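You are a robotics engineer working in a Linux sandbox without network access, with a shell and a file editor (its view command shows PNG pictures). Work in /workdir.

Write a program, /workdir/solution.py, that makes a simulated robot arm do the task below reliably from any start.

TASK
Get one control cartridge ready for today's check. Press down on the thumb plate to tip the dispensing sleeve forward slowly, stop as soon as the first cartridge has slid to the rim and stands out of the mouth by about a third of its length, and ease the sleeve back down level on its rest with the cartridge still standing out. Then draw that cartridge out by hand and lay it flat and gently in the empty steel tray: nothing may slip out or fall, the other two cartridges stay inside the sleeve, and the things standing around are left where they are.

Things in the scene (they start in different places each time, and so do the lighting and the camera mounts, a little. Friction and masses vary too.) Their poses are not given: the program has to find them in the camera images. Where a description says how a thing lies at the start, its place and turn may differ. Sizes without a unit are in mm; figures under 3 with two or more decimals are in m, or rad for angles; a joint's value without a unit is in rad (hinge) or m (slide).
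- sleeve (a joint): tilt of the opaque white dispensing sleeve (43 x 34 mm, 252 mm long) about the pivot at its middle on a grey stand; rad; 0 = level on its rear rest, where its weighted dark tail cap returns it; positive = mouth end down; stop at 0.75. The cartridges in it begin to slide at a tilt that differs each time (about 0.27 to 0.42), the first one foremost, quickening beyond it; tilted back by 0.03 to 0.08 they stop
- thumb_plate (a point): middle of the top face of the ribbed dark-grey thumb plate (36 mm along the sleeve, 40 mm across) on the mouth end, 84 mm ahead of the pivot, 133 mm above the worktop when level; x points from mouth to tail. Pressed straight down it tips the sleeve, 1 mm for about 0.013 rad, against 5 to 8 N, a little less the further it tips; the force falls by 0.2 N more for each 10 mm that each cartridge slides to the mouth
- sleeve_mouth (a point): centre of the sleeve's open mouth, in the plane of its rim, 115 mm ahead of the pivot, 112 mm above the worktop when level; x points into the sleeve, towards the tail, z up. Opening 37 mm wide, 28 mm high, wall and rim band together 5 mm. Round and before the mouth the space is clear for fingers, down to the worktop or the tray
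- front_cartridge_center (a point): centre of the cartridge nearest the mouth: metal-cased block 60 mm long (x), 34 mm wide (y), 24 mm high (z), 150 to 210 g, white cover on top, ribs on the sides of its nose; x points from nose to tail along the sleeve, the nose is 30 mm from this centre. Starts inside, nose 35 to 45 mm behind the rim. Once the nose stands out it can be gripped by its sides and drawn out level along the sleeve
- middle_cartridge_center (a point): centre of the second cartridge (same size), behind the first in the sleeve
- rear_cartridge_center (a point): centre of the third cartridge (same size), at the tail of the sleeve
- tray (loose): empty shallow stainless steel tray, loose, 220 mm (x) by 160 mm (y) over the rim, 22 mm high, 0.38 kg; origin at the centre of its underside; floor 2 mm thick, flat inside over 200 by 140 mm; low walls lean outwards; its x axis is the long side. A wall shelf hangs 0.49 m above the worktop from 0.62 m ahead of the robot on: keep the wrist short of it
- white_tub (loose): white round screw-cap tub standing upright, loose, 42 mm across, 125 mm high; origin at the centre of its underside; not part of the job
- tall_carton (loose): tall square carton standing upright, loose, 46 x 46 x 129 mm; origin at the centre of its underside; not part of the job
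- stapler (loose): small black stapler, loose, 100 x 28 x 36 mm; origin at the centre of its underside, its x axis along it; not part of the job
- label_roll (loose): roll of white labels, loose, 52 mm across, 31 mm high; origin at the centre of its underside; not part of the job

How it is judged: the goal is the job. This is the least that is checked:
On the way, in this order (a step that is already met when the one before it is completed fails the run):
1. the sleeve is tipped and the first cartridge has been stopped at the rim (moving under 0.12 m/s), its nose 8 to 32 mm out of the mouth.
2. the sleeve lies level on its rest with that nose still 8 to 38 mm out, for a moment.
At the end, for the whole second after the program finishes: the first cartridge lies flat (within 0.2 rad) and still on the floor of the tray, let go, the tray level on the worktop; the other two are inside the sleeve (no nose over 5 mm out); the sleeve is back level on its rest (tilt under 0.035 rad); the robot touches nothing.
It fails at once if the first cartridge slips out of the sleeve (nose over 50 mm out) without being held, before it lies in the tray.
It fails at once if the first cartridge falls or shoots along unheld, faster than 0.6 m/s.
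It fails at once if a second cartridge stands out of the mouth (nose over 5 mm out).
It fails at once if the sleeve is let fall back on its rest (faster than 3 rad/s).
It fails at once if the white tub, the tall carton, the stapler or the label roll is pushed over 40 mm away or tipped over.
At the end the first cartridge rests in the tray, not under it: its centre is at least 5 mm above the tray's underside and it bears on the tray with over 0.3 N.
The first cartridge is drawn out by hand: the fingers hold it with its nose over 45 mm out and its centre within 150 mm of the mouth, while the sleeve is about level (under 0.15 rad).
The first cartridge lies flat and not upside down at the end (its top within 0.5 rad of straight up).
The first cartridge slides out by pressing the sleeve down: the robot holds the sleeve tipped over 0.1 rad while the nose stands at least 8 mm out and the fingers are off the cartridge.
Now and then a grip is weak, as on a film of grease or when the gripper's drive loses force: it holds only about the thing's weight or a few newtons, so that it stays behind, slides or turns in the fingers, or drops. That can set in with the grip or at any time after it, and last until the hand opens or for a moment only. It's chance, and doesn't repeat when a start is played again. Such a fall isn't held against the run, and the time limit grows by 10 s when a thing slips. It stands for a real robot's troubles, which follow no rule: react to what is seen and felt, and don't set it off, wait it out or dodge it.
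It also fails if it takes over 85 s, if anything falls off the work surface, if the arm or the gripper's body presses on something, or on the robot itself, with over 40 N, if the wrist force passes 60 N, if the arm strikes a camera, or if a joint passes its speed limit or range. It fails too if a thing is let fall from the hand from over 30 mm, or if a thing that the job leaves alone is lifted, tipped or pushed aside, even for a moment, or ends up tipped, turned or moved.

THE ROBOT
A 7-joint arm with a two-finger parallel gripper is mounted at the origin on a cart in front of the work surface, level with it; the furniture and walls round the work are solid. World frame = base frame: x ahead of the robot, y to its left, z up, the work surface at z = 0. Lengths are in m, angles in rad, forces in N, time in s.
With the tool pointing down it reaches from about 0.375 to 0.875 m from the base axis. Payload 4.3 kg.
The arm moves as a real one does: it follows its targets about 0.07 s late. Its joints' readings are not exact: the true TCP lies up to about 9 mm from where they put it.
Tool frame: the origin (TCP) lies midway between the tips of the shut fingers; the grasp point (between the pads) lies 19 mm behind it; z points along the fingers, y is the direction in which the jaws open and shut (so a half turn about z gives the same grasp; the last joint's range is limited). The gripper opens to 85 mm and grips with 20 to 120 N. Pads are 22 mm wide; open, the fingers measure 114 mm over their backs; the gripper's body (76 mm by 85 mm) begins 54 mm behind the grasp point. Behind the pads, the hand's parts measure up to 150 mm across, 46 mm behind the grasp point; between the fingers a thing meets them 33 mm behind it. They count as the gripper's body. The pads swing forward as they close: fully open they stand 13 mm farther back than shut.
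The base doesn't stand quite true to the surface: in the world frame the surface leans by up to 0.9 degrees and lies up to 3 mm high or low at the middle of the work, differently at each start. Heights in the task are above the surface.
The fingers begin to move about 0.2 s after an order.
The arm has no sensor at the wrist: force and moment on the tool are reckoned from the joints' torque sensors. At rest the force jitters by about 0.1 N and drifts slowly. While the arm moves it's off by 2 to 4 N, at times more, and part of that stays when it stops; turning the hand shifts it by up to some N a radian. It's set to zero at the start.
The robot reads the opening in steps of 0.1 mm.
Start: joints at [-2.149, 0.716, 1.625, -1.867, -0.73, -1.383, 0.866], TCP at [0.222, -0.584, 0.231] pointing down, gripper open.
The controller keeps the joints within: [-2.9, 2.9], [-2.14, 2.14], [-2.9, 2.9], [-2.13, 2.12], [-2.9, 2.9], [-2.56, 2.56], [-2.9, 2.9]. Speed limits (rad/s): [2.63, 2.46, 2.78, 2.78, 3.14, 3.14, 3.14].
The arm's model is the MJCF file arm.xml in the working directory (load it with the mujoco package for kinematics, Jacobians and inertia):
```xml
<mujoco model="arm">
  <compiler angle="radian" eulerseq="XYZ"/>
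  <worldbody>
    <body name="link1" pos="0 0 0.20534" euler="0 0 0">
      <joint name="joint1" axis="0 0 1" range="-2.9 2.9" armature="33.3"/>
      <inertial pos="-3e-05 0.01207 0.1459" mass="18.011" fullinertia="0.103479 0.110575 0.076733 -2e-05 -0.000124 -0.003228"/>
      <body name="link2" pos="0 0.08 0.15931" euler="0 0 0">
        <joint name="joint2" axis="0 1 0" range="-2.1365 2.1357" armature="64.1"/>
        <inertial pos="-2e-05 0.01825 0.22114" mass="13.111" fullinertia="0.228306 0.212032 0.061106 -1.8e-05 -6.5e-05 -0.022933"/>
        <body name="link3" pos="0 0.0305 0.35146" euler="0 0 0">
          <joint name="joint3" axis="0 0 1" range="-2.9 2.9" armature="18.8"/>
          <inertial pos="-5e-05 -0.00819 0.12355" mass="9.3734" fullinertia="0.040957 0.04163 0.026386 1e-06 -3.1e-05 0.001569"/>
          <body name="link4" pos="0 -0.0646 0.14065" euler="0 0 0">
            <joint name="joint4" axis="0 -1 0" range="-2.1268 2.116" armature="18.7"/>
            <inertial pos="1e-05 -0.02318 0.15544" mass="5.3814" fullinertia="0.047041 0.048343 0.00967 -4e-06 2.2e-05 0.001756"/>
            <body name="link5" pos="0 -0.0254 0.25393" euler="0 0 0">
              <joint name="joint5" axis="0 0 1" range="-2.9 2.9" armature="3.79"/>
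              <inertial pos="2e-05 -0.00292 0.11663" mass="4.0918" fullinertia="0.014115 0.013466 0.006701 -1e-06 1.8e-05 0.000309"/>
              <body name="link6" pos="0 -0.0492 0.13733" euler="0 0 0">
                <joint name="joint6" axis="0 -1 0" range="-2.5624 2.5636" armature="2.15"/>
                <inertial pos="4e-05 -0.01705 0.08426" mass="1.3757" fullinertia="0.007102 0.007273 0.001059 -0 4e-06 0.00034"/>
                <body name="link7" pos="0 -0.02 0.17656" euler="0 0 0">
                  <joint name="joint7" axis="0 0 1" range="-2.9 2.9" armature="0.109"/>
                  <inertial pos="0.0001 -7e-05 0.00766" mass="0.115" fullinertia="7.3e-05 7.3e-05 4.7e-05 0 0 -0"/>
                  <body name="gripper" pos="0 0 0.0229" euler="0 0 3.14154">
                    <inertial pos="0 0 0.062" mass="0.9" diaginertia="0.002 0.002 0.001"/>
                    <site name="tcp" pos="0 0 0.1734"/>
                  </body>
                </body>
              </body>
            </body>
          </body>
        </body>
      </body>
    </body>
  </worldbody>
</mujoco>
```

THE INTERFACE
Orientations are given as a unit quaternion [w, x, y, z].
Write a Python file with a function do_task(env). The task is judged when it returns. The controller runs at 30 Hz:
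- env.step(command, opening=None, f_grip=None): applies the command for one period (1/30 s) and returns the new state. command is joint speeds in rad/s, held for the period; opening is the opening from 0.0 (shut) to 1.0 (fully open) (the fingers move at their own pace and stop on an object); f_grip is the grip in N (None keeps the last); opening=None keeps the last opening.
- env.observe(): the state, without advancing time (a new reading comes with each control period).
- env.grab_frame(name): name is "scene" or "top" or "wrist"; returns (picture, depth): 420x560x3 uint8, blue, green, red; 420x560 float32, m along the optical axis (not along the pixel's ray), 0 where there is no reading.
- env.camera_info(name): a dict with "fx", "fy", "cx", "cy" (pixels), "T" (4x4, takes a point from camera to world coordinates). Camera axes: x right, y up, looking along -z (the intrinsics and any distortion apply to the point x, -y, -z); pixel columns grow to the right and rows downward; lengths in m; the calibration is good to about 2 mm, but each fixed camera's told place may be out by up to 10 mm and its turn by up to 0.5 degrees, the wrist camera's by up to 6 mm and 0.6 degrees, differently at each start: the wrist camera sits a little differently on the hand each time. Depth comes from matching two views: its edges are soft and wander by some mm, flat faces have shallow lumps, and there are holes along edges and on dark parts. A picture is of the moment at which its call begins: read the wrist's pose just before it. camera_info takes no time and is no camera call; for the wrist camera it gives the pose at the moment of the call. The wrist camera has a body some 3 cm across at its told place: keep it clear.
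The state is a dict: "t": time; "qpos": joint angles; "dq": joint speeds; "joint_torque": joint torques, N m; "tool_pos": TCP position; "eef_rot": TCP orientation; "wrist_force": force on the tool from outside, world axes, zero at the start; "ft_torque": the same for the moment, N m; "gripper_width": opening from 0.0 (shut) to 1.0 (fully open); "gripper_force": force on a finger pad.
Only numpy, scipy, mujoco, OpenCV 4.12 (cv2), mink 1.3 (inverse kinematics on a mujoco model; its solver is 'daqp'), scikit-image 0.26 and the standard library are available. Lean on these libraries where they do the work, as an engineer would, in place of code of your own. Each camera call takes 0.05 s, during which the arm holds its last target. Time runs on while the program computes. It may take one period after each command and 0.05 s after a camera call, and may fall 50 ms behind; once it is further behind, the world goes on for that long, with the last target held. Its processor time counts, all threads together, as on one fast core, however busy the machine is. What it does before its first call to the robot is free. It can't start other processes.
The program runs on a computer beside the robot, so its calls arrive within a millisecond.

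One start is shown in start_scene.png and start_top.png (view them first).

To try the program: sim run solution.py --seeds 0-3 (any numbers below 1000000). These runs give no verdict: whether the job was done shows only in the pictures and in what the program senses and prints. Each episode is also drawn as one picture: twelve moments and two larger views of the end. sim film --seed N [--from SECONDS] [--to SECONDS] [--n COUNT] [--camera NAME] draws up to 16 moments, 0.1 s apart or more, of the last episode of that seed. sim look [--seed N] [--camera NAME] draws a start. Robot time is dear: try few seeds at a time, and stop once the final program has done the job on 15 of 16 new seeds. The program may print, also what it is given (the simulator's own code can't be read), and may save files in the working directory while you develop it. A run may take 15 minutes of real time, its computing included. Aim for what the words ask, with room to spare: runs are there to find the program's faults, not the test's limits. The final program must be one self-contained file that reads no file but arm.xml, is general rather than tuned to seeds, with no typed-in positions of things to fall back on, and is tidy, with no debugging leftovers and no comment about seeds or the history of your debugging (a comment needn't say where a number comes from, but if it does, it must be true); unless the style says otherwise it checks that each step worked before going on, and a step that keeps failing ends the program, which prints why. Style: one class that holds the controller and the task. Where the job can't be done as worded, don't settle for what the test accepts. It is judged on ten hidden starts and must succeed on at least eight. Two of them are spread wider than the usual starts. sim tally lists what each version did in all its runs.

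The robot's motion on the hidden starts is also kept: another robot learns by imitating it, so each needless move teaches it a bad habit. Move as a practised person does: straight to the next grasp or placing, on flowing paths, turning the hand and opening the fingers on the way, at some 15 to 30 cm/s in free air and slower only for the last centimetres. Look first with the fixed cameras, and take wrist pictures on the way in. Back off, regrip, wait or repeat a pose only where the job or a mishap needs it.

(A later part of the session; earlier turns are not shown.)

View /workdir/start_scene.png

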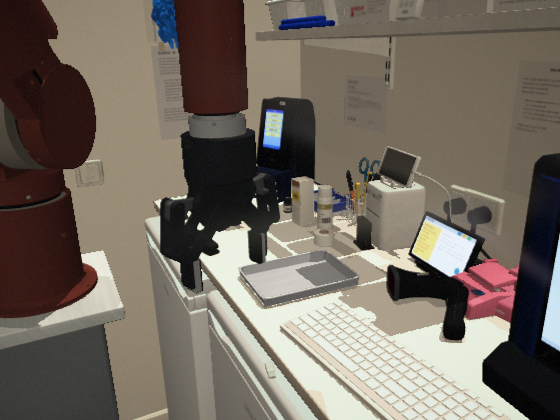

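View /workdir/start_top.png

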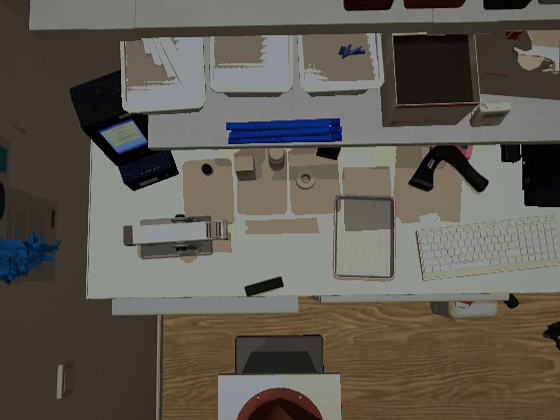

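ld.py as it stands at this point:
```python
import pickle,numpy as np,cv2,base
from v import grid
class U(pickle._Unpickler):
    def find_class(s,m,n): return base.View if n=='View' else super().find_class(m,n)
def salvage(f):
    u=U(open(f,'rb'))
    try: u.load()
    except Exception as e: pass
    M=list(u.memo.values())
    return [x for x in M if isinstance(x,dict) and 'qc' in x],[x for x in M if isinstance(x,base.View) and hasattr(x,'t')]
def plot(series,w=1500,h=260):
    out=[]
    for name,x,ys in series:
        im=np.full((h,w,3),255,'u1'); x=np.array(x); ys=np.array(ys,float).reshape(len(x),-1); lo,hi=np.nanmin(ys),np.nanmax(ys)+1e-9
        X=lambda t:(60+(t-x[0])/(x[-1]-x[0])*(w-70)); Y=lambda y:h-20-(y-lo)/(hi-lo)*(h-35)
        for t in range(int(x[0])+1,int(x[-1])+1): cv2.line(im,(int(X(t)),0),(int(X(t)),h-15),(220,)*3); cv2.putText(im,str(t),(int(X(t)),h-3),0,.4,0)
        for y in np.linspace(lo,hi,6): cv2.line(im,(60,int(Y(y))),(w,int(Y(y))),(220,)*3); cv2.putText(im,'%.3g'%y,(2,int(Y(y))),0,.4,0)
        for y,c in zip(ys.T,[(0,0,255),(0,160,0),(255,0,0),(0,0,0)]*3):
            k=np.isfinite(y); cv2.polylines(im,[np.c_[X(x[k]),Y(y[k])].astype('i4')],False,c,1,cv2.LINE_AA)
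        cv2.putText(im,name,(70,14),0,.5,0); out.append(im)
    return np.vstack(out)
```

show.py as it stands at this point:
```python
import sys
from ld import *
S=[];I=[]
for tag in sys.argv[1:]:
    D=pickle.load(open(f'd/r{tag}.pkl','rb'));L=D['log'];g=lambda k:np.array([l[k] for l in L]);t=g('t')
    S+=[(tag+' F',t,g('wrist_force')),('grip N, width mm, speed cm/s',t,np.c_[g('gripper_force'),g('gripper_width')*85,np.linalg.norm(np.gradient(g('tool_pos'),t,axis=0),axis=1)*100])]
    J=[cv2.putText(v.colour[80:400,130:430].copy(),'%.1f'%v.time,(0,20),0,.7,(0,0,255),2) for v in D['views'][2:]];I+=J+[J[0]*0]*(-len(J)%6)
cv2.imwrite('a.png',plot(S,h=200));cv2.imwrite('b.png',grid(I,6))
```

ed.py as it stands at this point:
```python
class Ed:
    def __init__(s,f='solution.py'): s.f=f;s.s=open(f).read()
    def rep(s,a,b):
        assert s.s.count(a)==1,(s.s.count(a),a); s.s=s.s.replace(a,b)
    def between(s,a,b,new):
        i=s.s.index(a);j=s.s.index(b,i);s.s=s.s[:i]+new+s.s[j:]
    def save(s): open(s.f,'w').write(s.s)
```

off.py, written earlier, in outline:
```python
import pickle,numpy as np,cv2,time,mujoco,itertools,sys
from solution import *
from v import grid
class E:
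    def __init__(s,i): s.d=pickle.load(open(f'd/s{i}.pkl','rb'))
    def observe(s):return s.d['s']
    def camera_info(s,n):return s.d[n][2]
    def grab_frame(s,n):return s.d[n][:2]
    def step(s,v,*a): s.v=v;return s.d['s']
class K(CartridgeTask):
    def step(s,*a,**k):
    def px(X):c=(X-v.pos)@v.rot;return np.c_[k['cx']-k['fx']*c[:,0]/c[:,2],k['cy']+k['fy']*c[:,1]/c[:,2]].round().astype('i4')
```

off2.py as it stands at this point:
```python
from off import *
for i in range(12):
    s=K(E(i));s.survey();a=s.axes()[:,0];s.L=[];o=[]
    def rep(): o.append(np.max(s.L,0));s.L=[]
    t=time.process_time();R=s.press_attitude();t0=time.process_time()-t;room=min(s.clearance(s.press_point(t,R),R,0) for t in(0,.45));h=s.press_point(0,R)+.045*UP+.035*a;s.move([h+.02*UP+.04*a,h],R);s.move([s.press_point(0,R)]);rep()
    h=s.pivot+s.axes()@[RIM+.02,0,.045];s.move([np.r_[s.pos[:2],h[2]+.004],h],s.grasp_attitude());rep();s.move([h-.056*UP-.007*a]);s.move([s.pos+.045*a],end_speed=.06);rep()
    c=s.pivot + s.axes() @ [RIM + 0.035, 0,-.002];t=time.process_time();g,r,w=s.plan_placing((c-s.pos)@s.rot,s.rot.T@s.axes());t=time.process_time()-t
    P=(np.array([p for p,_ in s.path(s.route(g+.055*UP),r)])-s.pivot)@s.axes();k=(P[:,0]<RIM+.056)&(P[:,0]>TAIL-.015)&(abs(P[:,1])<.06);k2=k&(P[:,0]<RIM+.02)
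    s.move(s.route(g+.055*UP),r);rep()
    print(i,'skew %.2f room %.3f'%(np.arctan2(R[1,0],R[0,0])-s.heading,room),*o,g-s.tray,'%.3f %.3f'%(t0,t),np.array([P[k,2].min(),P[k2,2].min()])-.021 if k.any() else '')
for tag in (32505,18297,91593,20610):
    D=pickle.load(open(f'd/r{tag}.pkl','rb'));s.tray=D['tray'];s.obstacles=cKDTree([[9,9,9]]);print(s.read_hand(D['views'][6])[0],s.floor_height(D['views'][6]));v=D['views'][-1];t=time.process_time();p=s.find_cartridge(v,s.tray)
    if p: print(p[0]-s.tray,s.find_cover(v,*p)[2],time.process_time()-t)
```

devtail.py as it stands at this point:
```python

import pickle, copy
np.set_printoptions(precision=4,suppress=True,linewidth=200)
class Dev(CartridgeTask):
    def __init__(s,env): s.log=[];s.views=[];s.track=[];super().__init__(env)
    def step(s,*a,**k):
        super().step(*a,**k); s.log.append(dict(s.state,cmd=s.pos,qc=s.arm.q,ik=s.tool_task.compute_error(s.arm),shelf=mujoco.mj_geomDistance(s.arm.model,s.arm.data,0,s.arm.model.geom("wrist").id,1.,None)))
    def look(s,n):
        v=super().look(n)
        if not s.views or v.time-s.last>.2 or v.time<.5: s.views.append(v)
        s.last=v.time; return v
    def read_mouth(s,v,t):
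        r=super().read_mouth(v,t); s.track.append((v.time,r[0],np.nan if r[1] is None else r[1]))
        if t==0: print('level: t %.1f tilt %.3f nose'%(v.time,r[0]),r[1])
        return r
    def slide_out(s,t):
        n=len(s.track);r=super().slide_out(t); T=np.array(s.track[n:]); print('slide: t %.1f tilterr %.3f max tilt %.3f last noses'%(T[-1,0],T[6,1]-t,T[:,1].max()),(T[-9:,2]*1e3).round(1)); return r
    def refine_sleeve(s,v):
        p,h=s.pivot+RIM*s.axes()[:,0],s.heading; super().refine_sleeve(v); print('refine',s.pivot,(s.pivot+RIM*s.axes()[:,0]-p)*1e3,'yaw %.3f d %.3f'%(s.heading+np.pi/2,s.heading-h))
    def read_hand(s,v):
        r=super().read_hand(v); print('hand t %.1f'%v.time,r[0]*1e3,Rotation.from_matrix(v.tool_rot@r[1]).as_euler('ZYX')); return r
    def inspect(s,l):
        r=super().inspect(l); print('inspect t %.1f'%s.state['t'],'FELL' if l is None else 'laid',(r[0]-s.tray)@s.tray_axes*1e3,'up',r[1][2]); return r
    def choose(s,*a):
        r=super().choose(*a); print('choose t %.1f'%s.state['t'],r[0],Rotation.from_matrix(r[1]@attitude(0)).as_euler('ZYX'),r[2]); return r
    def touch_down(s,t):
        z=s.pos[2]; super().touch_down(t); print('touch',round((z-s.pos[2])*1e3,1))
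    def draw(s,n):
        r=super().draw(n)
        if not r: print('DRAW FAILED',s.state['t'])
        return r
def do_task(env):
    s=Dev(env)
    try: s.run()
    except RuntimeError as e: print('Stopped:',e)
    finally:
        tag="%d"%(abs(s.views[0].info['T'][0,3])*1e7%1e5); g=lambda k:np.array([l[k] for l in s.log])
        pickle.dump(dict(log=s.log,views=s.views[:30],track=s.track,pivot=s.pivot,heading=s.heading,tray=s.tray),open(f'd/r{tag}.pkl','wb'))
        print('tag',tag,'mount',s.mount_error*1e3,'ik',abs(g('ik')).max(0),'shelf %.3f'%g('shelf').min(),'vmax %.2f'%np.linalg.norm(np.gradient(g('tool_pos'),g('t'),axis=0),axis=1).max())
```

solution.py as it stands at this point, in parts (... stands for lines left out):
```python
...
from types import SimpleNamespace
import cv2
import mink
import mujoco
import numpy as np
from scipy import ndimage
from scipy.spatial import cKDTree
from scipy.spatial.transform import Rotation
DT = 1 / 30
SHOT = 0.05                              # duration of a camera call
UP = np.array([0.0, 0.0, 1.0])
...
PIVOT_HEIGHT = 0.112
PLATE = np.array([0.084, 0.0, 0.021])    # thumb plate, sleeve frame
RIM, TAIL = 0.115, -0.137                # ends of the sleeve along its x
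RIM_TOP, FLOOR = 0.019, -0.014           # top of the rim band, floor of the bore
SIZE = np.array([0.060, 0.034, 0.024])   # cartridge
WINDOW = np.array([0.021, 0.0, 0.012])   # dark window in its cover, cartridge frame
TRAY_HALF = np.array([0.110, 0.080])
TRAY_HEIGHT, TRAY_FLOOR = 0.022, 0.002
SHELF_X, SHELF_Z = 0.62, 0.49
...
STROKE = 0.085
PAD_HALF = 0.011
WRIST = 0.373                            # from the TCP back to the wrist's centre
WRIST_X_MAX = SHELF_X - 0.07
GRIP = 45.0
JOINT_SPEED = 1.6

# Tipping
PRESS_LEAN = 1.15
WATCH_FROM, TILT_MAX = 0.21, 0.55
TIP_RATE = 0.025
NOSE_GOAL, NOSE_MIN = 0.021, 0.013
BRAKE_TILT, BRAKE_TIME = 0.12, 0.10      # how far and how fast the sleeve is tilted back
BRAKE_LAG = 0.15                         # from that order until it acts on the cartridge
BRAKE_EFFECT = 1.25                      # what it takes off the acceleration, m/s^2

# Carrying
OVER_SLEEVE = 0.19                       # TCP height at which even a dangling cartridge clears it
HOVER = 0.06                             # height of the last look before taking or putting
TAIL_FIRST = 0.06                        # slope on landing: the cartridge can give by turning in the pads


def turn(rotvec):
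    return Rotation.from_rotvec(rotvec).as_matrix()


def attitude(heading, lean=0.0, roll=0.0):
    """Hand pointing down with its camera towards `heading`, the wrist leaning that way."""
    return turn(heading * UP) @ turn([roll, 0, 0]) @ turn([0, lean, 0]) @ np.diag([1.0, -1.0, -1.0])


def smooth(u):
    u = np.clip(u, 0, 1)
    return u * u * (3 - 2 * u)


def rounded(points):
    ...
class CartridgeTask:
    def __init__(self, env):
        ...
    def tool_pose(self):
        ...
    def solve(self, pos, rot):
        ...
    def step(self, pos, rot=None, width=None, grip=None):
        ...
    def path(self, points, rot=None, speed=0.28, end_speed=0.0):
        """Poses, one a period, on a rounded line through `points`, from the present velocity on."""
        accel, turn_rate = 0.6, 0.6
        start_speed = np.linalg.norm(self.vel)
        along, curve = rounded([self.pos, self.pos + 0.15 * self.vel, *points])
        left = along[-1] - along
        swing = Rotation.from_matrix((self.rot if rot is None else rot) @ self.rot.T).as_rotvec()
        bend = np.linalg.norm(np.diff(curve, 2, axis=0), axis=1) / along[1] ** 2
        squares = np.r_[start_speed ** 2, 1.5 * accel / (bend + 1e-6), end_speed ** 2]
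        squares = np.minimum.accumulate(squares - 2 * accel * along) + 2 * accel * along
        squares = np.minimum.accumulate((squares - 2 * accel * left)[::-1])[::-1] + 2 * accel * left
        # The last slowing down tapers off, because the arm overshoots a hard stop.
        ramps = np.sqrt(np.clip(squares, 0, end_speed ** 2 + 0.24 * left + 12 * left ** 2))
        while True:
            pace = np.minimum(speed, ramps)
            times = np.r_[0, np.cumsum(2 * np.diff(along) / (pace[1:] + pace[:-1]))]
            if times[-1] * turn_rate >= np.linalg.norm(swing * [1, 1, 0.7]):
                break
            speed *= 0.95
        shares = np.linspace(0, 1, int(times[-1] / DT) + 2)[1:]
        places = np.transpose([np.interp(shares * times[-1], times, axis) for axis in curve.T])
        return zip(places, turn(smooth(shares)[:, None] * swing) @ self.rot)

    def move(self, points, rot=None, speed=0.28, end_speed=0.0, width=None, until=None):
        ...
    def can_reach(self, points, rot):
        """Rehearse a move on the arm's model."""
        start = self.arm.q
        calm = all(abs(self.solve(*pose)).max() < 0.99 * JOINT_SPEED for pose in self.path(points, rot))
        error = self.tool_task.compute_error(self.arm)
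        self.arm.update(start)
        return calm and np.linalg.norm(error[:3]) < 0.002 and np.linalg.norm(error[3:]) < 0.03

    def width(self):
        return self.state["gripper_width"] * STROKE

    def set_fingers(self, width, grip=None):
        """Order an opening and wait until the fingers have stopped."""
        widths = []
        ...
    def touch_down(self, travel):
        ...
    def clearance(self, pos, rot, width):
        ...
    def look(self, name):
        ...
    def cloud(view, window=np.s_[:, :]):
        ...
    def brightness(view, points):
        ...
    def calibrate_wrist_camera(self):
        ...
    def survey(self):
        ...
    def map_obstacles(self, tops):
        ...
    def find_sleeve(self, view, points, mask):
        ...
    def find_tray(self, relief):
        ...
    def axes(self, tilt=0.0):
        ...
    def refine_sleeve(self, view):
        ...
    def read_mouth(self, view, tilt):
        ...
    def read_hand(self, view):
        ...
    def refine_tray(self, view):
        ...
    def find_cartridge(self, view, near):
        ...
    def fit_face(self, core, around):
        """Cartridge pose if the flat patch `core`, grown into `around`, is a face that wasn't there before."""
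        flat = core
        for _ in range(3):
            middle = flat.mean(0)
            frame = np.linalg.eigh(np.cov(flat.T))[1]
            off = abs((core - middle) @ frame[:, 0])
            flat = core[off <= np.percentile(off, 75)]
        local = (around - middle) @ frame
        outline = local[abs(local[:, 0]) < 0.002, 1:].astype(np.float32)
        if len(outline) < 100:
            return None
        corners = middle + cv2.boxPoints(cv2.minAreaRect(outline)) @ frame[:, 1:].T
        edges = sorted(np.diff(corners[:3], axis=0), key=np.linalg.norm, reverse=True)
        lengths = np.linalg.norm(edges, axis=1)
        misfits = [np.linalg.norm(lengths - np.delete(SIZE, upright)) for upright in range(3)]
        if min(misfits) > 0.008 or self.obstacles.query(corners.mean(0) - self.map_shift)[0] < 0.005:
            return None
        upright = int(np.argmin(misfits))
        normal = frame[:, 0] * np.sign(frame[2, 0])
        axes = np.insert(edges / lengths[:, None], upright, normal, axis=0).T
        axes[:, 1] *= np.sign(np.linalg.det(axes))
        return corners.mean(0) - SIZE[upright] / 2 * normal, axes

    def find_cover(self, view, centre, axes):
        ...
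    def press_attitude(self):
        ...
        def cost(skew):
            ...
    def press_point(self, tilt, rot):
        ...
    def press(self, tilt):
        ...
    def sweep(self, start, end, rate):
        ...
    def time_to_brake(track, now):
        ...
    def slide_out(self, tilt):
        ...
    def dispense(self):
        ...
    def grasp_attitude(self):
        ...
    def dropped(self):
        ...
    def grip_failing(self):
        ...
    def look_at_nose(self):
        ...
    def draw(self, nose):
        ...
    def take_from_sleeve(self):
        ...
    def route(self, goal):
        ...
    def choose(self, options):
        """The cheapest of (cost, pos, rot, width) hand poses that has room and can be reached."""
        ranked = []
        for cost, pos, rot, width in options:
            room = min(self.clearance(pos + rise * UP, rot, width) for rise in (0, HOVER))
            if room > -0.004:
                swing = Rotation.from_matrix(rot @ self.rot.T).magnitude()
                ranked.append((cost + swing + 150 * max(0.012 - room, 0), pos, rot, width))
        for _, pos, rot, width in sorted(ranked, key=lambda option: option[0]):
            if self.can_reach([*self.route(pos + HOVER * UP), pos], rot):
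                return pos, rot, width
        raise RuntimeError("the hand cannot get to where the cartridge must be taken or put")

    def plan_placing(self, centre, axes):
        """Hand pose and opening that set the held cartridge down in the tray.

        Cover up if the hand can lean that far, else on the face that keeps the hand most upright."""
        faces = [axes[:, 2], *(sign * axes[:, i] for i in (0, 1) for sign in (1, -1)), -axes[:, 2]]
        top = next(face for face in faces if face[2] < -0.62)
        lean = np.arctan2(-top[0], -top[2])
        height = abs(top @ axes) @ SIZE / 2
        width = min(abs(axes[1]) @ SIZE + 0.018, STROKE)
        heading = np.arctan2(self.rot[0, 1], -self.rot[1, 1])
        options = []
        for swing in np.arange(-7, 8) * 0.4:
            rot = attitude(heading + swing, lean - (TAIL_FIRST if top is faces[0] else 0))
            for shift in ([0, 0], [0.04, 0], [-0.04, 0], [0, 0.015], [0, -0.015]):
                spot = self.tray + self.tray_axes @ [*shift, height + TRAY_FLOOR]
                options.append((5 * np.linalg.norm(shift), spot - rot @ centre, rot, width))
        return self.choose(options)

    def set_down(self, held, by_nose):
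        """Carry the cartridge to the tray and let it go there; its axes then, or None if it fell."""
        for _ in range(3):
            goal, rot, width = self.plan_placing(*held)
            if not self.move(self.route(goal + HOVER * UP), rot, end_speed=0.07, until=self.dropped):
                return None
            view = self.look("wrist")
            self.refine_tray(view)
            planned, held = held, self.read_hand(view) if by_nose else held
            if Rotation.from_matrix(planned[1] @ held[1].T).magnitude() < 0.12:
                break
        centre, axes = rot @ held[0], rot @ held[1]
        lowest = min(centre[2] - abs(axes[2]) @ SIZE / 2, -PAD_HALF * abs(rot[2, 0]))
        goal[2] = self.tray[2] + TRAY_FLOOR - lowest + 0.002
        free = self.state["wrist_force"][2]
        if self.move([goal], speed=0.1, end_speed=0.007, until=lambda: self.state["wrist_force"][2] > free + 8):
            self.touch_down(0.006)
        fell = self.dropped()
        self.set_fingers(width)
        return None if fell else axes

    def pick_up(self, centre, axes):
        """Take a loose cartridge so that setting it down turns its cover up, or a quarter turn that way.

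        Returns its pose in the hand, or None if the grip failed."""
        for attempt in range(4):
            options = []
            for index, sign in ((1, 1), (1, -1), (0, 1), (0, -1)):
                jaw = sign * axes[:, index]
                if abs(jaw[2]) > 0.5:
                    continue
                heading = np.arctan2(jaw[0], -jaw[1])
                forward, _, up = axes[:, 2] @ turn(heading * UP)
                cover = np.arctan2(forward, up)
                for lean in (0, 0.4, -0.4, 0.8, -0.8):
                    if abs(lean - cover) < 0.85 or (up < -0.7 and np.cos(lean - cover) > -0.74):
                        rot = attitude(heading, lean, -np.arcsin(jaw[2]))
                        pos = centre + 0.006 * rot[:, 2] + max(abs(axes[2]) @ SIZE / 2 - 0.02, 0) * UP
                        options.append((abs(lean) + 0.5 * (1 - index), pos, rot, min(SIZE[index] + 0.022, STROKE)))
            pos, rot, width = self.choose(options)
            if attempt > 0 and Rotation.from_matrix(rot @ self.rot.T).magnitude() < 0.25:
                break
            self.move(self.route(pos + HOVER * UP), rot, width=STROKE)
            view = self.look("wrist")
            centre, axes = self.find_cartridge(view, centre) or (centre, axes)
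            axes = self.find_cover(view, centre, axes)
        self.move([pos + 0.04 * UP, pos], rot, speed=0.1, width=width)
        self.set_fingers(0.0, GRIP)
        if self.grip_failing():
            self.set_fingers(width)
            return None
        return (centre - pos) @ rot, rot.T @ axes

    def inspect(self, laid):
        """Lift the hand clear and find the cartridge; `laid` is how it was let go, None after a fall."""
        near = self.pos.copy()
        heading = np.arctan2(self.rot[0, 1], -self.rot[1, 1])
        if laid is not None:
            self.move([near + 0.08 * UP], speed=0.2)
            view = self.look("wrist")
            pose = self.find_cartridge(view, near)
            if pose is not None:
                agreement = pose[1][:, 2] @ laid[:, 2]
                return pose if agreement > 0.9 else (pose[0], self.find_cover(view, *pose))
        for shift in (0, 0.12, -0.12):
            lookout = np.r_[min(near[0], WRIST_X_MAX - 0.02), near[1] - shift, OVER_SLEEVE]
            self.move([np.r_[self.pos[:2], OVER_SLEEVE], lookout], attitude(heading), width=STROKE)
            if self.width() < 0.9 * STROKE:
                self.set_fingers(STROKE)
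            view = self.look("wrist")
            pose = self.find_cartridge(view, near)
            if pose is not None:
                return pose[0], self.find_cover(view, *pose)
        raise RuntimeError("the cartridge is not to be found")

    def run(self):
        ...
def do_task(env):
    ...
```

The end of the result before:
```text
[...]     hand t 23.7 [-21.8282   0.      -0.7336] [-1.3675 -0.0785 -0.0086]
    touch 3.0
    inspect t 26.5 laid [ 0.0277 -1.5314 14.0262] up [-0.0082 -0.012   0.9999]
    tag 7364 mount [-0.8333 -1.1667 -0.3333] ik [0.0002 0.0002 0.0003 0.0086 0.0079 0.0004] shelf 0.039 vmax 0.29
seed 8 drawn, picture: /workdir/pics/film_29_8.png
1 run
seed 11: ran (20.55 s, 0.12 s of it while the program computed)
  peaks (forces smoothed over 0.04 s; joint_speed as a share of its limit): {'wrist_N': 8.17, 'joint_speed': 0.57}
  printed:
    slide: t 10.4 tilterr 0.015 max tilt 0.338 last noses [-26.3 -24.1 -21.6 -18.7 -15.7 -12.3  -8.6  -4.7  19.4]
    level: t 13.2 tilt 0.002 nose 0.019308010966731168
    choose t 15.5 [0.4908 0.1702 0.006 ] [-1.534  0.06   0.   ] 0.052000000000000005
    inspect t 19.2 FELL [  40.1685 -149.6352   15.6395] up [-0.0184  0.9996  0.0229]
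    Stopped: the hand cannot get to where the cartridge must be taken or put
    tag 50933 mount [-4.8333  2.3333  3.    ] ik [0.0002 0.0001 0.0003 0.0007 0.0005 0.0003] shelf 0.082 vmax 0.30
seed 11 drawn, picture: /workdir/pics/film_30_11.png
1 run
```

```bash
cd /workdir; python - <<'E'
from ld import *
cv2.imwrite('b.png',grid([pickle.load(open(f'd/r{t}.pkl','rb'))['views'][i].colour for t,i in ((63138,-1),(50933,-1),(7364,7))],3))
E
python show.py 7364 && python - <<'E'
from ld import *
cv2.imwrite('b.png',grid([pickle.load(open(f'd/r{t}.pkl','rb'))['views'][i].colour for t,i in ((63138,-1),(50933,-1),(7364,7))],3))
E
```

View /workdir/b.png

View /workdir/a.png

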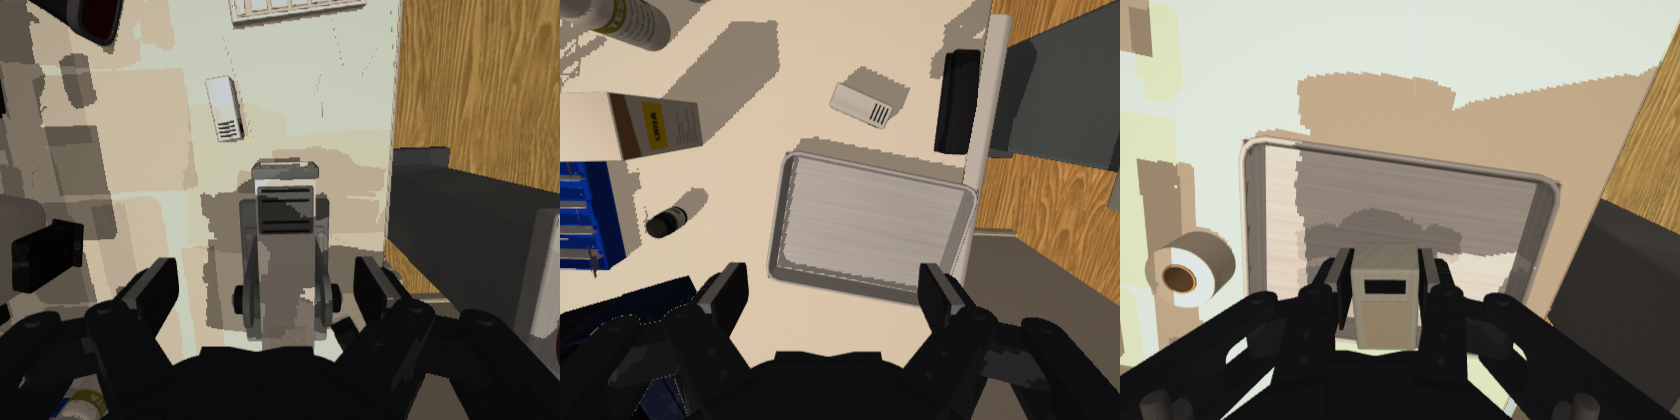

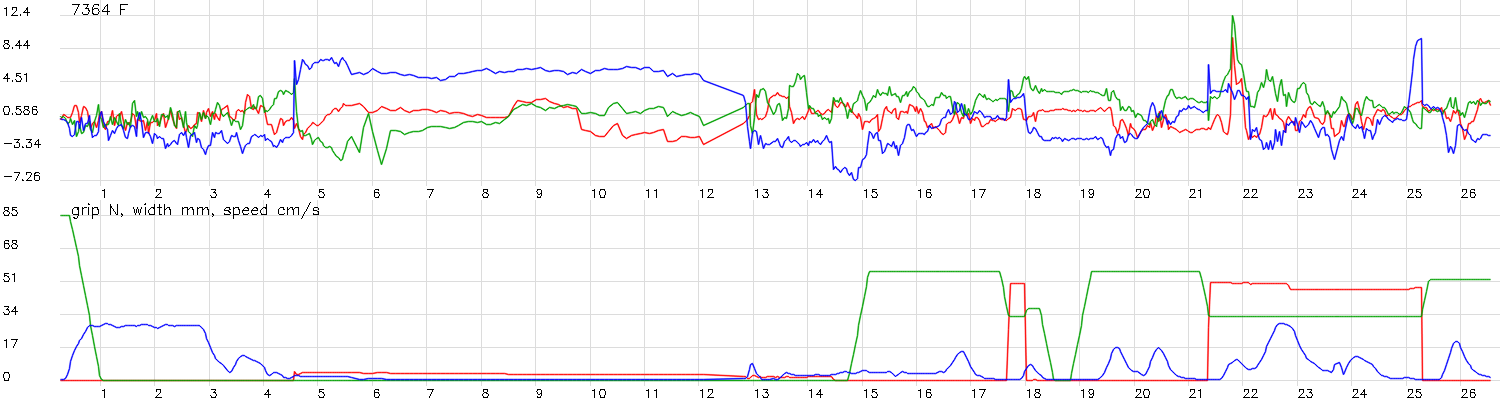

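```bash
cd /workdir; python - <<'E'
from ed import Ed
e=Ed()
e.rep("BRAKE_LAG = 0.15 ","BRAKE_LAG = 0.145")
e.rep("def smooth(u):",'''def bearing(pos, rot):
    """Split a hand attitude into its slant (a level rotation vector) and its heading.

    The heading is counted round from the arm's own direction, as the last joint's range is."""
    across = np.cross(-UP, rot[:, 2])
    slant = across / np.sinc(np.arccos(min(-rot[2, 2], 1)) / np.pi)
    outward = np.arctan2(pos[1], pos[0])
    x, y, _ = turn(-outward * UP) @ turn(-slant) @ rot[:, 0]
    return slant, outward + np.arctan2(y, x)


def smooth(u):''')
e.rep("accel, turn_rate = 0.6, 0.6","accel, lean_rate, turn_rate = 0.6, 0.6, 0.8")
e.rep("        swing = Rotation.from_matrix((self.rot if rot is None else rot) @ self.rot.T).as_rotvec()\n","""        slant, heading = bearing(self.pos, self.rot)
        end_slant, end_heading = bearing(curve[-1], self.rot if rot is None else rot)
        least_time = max(np.linalg.norm(end_slant - slant) / lean_rate, abs(end_heading - heading) / turn_rate)
""")
e.rep("times[-1] * turn_rate >= np.linalg.norm(swing * [1, 1, 0.7])","times[-1] >= least_time")
e.rep("        return zip(places, turn(smooth(shares)[:, None] * swing) @ self.rot)\n","""        done = smooth(shares)[:, None]
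        return zip(places, turn(slant + done * (end_slant - slant))
                   @ turn(done * (end_heading - heading) * UP) @ attitude(heading))
""")
e.between("        calm = all(","    def width(",'''        for pose in self.path(points, rot):
            self.solve(*pose)
            offset, skew = np.linalg.norm(self.tool_task.compute_error(self.arm).reshape(2, 3), axis=1)
            if offset > 0.004 or skew > 0.15:
                break
        self.arm.update(start)
        return offset < 0.002 and skew < 0.03

''')
e.s=e.s.replace("np.arctan2(self.rot[0, 1], -self.rot[1, 1])","bearing(self.pos, self.rot)[1]")
e.between("        Cover up if the hand","    def set_down(",'''        Cover up if the hand can lean that far; else on another face, the cover turned towards
        the open end of the bench, from where the next grip can reach under it."""
        width = min(abs(axes[1]) @ SIZE + 0.018, STROKE)
        heading = bearing(self.pos, self.rot)[1]
        faces = [axes[:, 2], *(sign * axes[:, i] for i in (0, 1) for sign in (1, -1)), -axes[:, 2]]
        for top in faces:
            final = top is faces[0]
            lean = np.arctan2(-top[0], -top[2])
            if abs(top[1]) > 0.5 or abs(lean) > LEAN_MAX + (0.3 if final else 0):
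                continue
            lean = np.clip(lean - (TAIL_FIRST if final else 0), -LEAN_MAX, LEAN_MAX)
            options = []
            for swing in np.arange(-8, 8) * np.pi / 8:
                rot = attitude(heading + swing, lean)
                height = TRAY_FLOOR + abs(rot[2] @ axes) @ SIZE / 2
                awkward = 0 if final else -8 * (rot @ axes[:, 2]) @ self.axes()[:, 0]
                for shift in ([0, 0], [0.04, 0], [-0.04, 0], [0, 0.015], [0, -0.015]):
                    spot = self.tray + self.tray_axes @ [*shift, height]
                    options.append((awkward + 5 * np.linalg.norm(shift), spot - rot @ centre, rot, width))
            choice = self.choose(options)
            if choice is not None:
                return choice
        raise RuntimeError("the hand cannot bring the cartridge into the tray")

''')
e.rep('        raise RuntimeError("the hand cannot get to where the cartridge must be taken or put")\n','        return None\n')
e.rep("has room and can be reached.","has room and can be reached, if any.")
e.rep("key=lambda option: option[0]):","key=lambda option: option[0])[:40]:")
e.rep("TAIL_FIRST = ","LEAN_MAX = 0.9                           # of the hand near the worktop\nTAIL_FIRST = ")
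e.between("    def pick_up(","            if attempt > 0 and Rot",'''    def plan_picking(self, centre, axes):
        """Hand pose and opening to take a loose cartridge: best from the side its cover faces."""
        options = []
        for index, sign in ((1, 1), (1, -1), (0, 1), (0, -1), (2, 1), (2, -1)):
            jaw = sign * axes[:, index]
            if abs(jaw[2]) > 0.6:
                continue
            for lean in (0, 0.4, -0.4, 0.8, -0.8):
                rot = attitude(np.arctan2(jaw[0], -jaw[1]), lean, -np.arcsin(jaw[2]))
                pos = centre + 0.005 * rot[:, 2] + max(abs(axes[2]) @ SIZE / 2 - 0.02, 0) * UP
                off_cover = np.arccos(np.clip(-rot[:, 2] @ axes[:, 2], -1, 1))
                regrips = np.searchsorted([LEAN_MAX + 0.3, LEAN_MAX + np.pi / 2], off_cover)
                cost = 8 * regrips + 2 * (off_cover > LEAN_MAX) + 2 * abs(lean) + 0.5 * (index == 0)
                options.append((cost, pos, rot, min(SIZE[index] + 0.022, STROKE)))
        choice = self.choose(options)
        if choice is None:
            raise RuntimeError("the cartridge lies where the hand cannot get at it")
        return choice

    def pick_up(self, centre, axes):
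        """Take a loose cartridge; returns its pose in the hand, or None if the grip failed."""
        for attempt in range(4):
            pos, rot, width = self.plan_picking(centre, axes)
''')
e.save()
E
sed -i "s/r=super().choose(\*a); print/r=super().choose(*a); r and print/" devtail.py
cat > off3.py <<'E'
from off import *
import collections
rng=np.random.default_rng(0);C=collections.Counter()
for i in range(12):
  s=K(E(i));s.survey();s.L=[];s.move([np.r_[(s.pivot+s.axes()@[RIM+.06,0,0])[:2]*[.95,1],.19]],attitude(s.heading));q,p,r=s.arm.q,s.pos,s.rot
  for name,B in dict(flat=[0,0,0],side=[np.pi/2,0,0],side2=[-np.pi/2,0,0],end=[0,np.pi/2,0],over=[np.pi,0,0]).items():
    s.arm.update(q);s.pos,s.rot,s.vel=p,r,np.zeros(3);s.L=[]
    A=turn(rng.uniform(-3,3)*UP)@turn(B)
    while True:
        c=p+rng.uniform()*(s.tray-p)+rng.normal(size=3)*.04;c[2]=abs(A[2])@SIZE/2
        if s.obstacles.query(c)[0]>.03:break
    res='many';c0=c;t=time.process_time()
    try:
      for n in range(4):
        g,R,w=s.plan_picking(c,A);s.move([*s.route(g+HOVER*UP),g],R);h=(c-g)@R,R.T@A
        g,R,w=s.plan_placing(*h);s.move([*s.route(g+HOVER*UP),g],R);c,A=g+R@h[0],R@h[1];s.move([g+.08*UP])
        if A[2,2]>.9:res=n+1;break
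    except RuntimeError as e:res=str(e)[-20:]+str(n);print(i,name,res,c0,(c-s.pivot)@s.axes())
    C[name[:4],res]+=1
    if len(s.L)>750:print('long',len(s.L)/30)
print(sorted(C.items(),key=str))
E
python off3.py; python off2.py | head -12
```

```text
3 side and cannot get at it0 [ 0.554 -0.232  0.017] [ 0.118  0.036 -0.095]
[(('end', 1), 8), (('end', 2), 4), (('flat', 1), 12), (('over', 2), 10), (('over', 3), 1), (('over', 4), 1), (('side', 'and cannot get at it0'), 1), (('side', 1), 13), (('side', 2), 10)]
0 skew 0.00 room 0.019 [ 0.     0.001 -0.055  0.811] [ 0.     0.001 -0.032  1.057] [ 0.     0.    -0.084  0.366] [ 0.     0.    -0.073  0.914] [-0.002 -0.023  0.008] 0.008 0.025 
1 skew -0.32 room 0.019 [ 0.001  0.031 -0.021  0.886] [ 0.     0.    -0.028  0.645] [ 0.     0.002 -0.022  0.362] [ 0.     0.009 -0.018  1.238] [ 0.006 -0.023  0.009] 0.015 0.033 [0.045 0.054]
2 skew 0.00 room 0.020 [ 0.001  0.024 -0.025  0.963] [ 0.002  0.069 -0.026  1.6  ] [ 0.     0.    -0.086  0.361] [ 0.     0.    -0.079  0.783] [-0.001 -0.023  0.008] 0.007 0.024 
3 skew -0.07 room 0.021 [ 0.     0.    -0.033  0.455] [ 0.     0.    -0.039  0.567] [ 0.     0.    -0.04   0.319] [ 0.     0.001 -0.036  1.456] [ 0.003 -0.023  0.008] 0.012 0.027 [0.045 0.053]
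4 skew 0.00 room 0.025 [ 0.     0.    -0.073  0.718] [ 0.     0.001 -0.04   0.968] [ 0.     0.    -0.039  0.329] [ 0.     0.001 -0.045  0.72 ] [-0.002 -0.023  0.008] 0.008 0.024 
5 skew 0.00 room 0.021 [ 0.     0.004 -0.024  0.816] [ 0.     0.    -0.03   0.639] [ 0.     0.    -0.037  0.318] [ 0.     0.001 -0.036  1.305] [ 0.    -0.023  0.008] 0.014 0.029 [0.045 0.054]
6 skew -0.07 room 0.018 [ 0.     0.    -0.039  0.73 ] [ 0.     0.001 -0.023  0.959] [ 0.     0.    -0.023  0.348] [ 0.     0.003 -0.023  0.545] [ 0.001 -0.023  0.008] 0.007 0.026 
7 skew 0.00 room 0.021 [ 0.     0.    -0.096  0.498] [ 0.     0.001 -0.095  0.997] [ 0.     0.    -0.095  0.497] [ 0.     0.001 -0.072  1.348] [-0.    -0.023  0.008] 0.012 0.034 [0.045 0.054]
8 skew 0.00 room 0.023 [ 0.     0.001 -0.035  0.741] [ 0.     0.001 -0.044  1.259] [ 0.     0.    -0.078  0.365] [ 0.     0.003 -0.069  0.964] [ 0.004 -0.023  0.008] 0.007 0.022 
9 skew -0.18 room 0.018 [ 0.     0.    -0.039  0.455] [ 0.     0.    -0.028  0.662] [ 0.     0.    -0.023  0.345] [ 0.     0.003 -0.019  1.006] [ 0.005 -0.023  0.008] 0.008 0.031 [0.045 0.053]
10 skew 0.00 room 0.020 [ 0.     0.    -0.049  0.777] [ 0.     0.004 -0.021  1.063] [ 0.     0.    -0.021  0.354] [ 0.     0.001 -0.025  0.668] [-0.001 -0.023  0.008] 0.007 0.022 
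11 skew 0.00 room 0.024 [ 0.     0.    -0.127  0.529] [ 0.     0.001 -0.131  1.083] [ 0.     0.    -0.128  0.603] [ 0.     0.001 -0.102  1.6  ] [ 0.001 -0.023  0.008] 0.017 0.029 [0.045 0.055]
Traceback (most recent call last):
  File "/workdir/off2.py", line 12, in <module>
    D=pickle.load(open(f'd/r{tag}.pkl','rb'));s.tray=D['tray'];s.obstacles=cKDTree([[9,9,9]]);print(s.read_hand(D['views'][6])[0],s.floor_height(D['views'][6]));v=D['views'][-1];t=time.process_time();p=s.find_cartridge(v,s.tray)
                                                                                                                                  ^^^^^^^^^^^^^^
AttributeError: 'K' object has no attribute 'floor_height'
```

```bash
cd /workdir; python - <<'E'
from ed import Ed
e=Ed()
e.between("        for pose in self.path(points, rot):","    def width(",'''        for pose in self.path(points, rot):
            self.solve(*pose)
            offset, skew = np.linalg.norm(self.tool_task.compute_error(self.arm).reshape(2, 3), axis=1)
            fine = offset < 0.004 and skew < 0.15 and self.clearance(*pose, 0) > -0.004
            if not fine:
                break
        self.arm.update(start)
        return fine and skew < 0.03

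''')
e.save()
E
inj(){ (cat solution.py devtail.py inj.py; echo "$2") > devi.py; sim run devi.py --seeds $1 | grep -v refine; }
inj 7 "MODE='droop';AT=32;W=.03355;SHORT=.021"; inj 11 "MODE='drop';AT=75;SHORT=.021";  inj 0 "MODE='droop';AT=26;W=.0338;SHORT=.021"
```

```text
seed 7: ran (24.7 s, 0.12 s of it while the program computed)
  peaks (forces smoothed over 0.04 s; joint_speed as a share of its limit): {'wrist_N': 9.45, 'joint_speed': 0.55}
  printed:
    slide: t 12.5 tilterr 0.017 max tilt 0.395 last noses [-34.5 -32.5 -30.1 -27.3 -24.2 -20.7 -16.7 -12.4  19.8]
    level: t 15.6 tilt 0.005 nose 0.020858724821414557
    choose t 17.8 [0.4875 0.2697 0.0082] [-1.5767  0.06    0.    ] 0.052000000000000005
    inj 32 32.6 49.2
    inj 36 32.6 49.2
    inj 40 33.6 11.5
    inj 44 33.6 11.3
    inj 48 33.6 11.3
    inj 52 33.6 11.3
    inj 56 33.6 11.3
    hand t 20.7 [-24.6131   0.      -5.1096] [-1.5776 -0.0395 -0.0007]
    touch 2.1
    inspect t 23.4 laid [ 0.0351  1.3418 14.3544] up [0.0198 0.0006 0.9998]
    tag 63138 mount [ 0.     -0.8333 -0.3333] ik [0.0002 0.0001 0.0004 0.0008 0.0004 0.0002] shelf 0.084 vmax 0.30
seed 7 drawn, picture: /workdir/pics/film_31_7.png
1 run
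seed 11: ran (28.73 s, 0.1 s of it while the program computed)
  peaks (forces smoothed over 0.04 s; joint_speed as a share of its limit): {'wrist_N': 15.73, 'joint_speed': 0.62}
  printed:
    slide: t 10.3 tilterr 0.009 max tilt 0.338 last noses [-28.2 -25.9 -23.4 -20.5 -17.3 -13.7  -9.8  -5.5  19.6]
    level: t 13.1 tilt 0.001 nose 0.01974701580139783
    DRAW FAILED 16.1
    level: t 16.9 tilt 0.001 nose 0.020037602918419953
    DRAW FAILED 18.8167
    level: t 19.6 tilt 0.001 nose 0.017744384078488287
    choose t 21.8 [0.4512 0.1759 0.0081] [-1.5238  0.06    0.    ] 0.052000000000000005
    hand t 24.6 [-27.2403   0.      -4.9565] [-1.5263 -0.0613 -0.0009]
    touch 2.3
    inspect t 27.4 laid [-1.9625 -0.8801 14.1725] up [0.0004 0.0156 0.9999]
    tag 50933 mount [-4.8333  2.3333  3.    ] ik [0.0002 0.0001 0.0003 0.0009 0.0005 0.0004] shelf 0.100 vmax 0.30
seed 11 drawn, picture: /workdir/pics/film_32_11.png
1 run
seed 0: ran (21.82 s, 0.13 s of it while the program computed)
  peaks (forces smoothed over 0.04 s; joint_speed as a share of its limit): {'wrist_N': 9.63, 'joint_speed': 0.41}
  printed:
    slide: t 14.2 tilterr 0.004 max tilt 0.397 last noses [-37.9 -35.7 -33.1 -30.1 -26.6 -22.8 -18.6 -14.   23.6]
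    level: t 17.4 tilt 0.004 nose 0.02433622308287943
    choose t 19.5 [ 0.4844 -0.1455  0.0143] [-1.6664  0.06    0.    ] 0.05200000000000002
    inj 28 32.7 48.1
    inj 32 32.7 48.1
    inj 36 33.7 1.1
    inj 40 33.7 0.0
    inj 44 33.7 0.0
    Stopped: the cartridge is not to be seen between the fingers
    tag 13736 mount [-3.3333  2.6667 -0.5   ] ik [0.0001 0.0001 0.0002 0.0007 0.0003 0.0003] shelf 0.034 vmax 0.29
seed 0 drawn, picture: /workdir/pics/film_33_0.png
1 run
```

```bash
cd /workdir; python show.py 50933 13736
```

View /workdir/a.png

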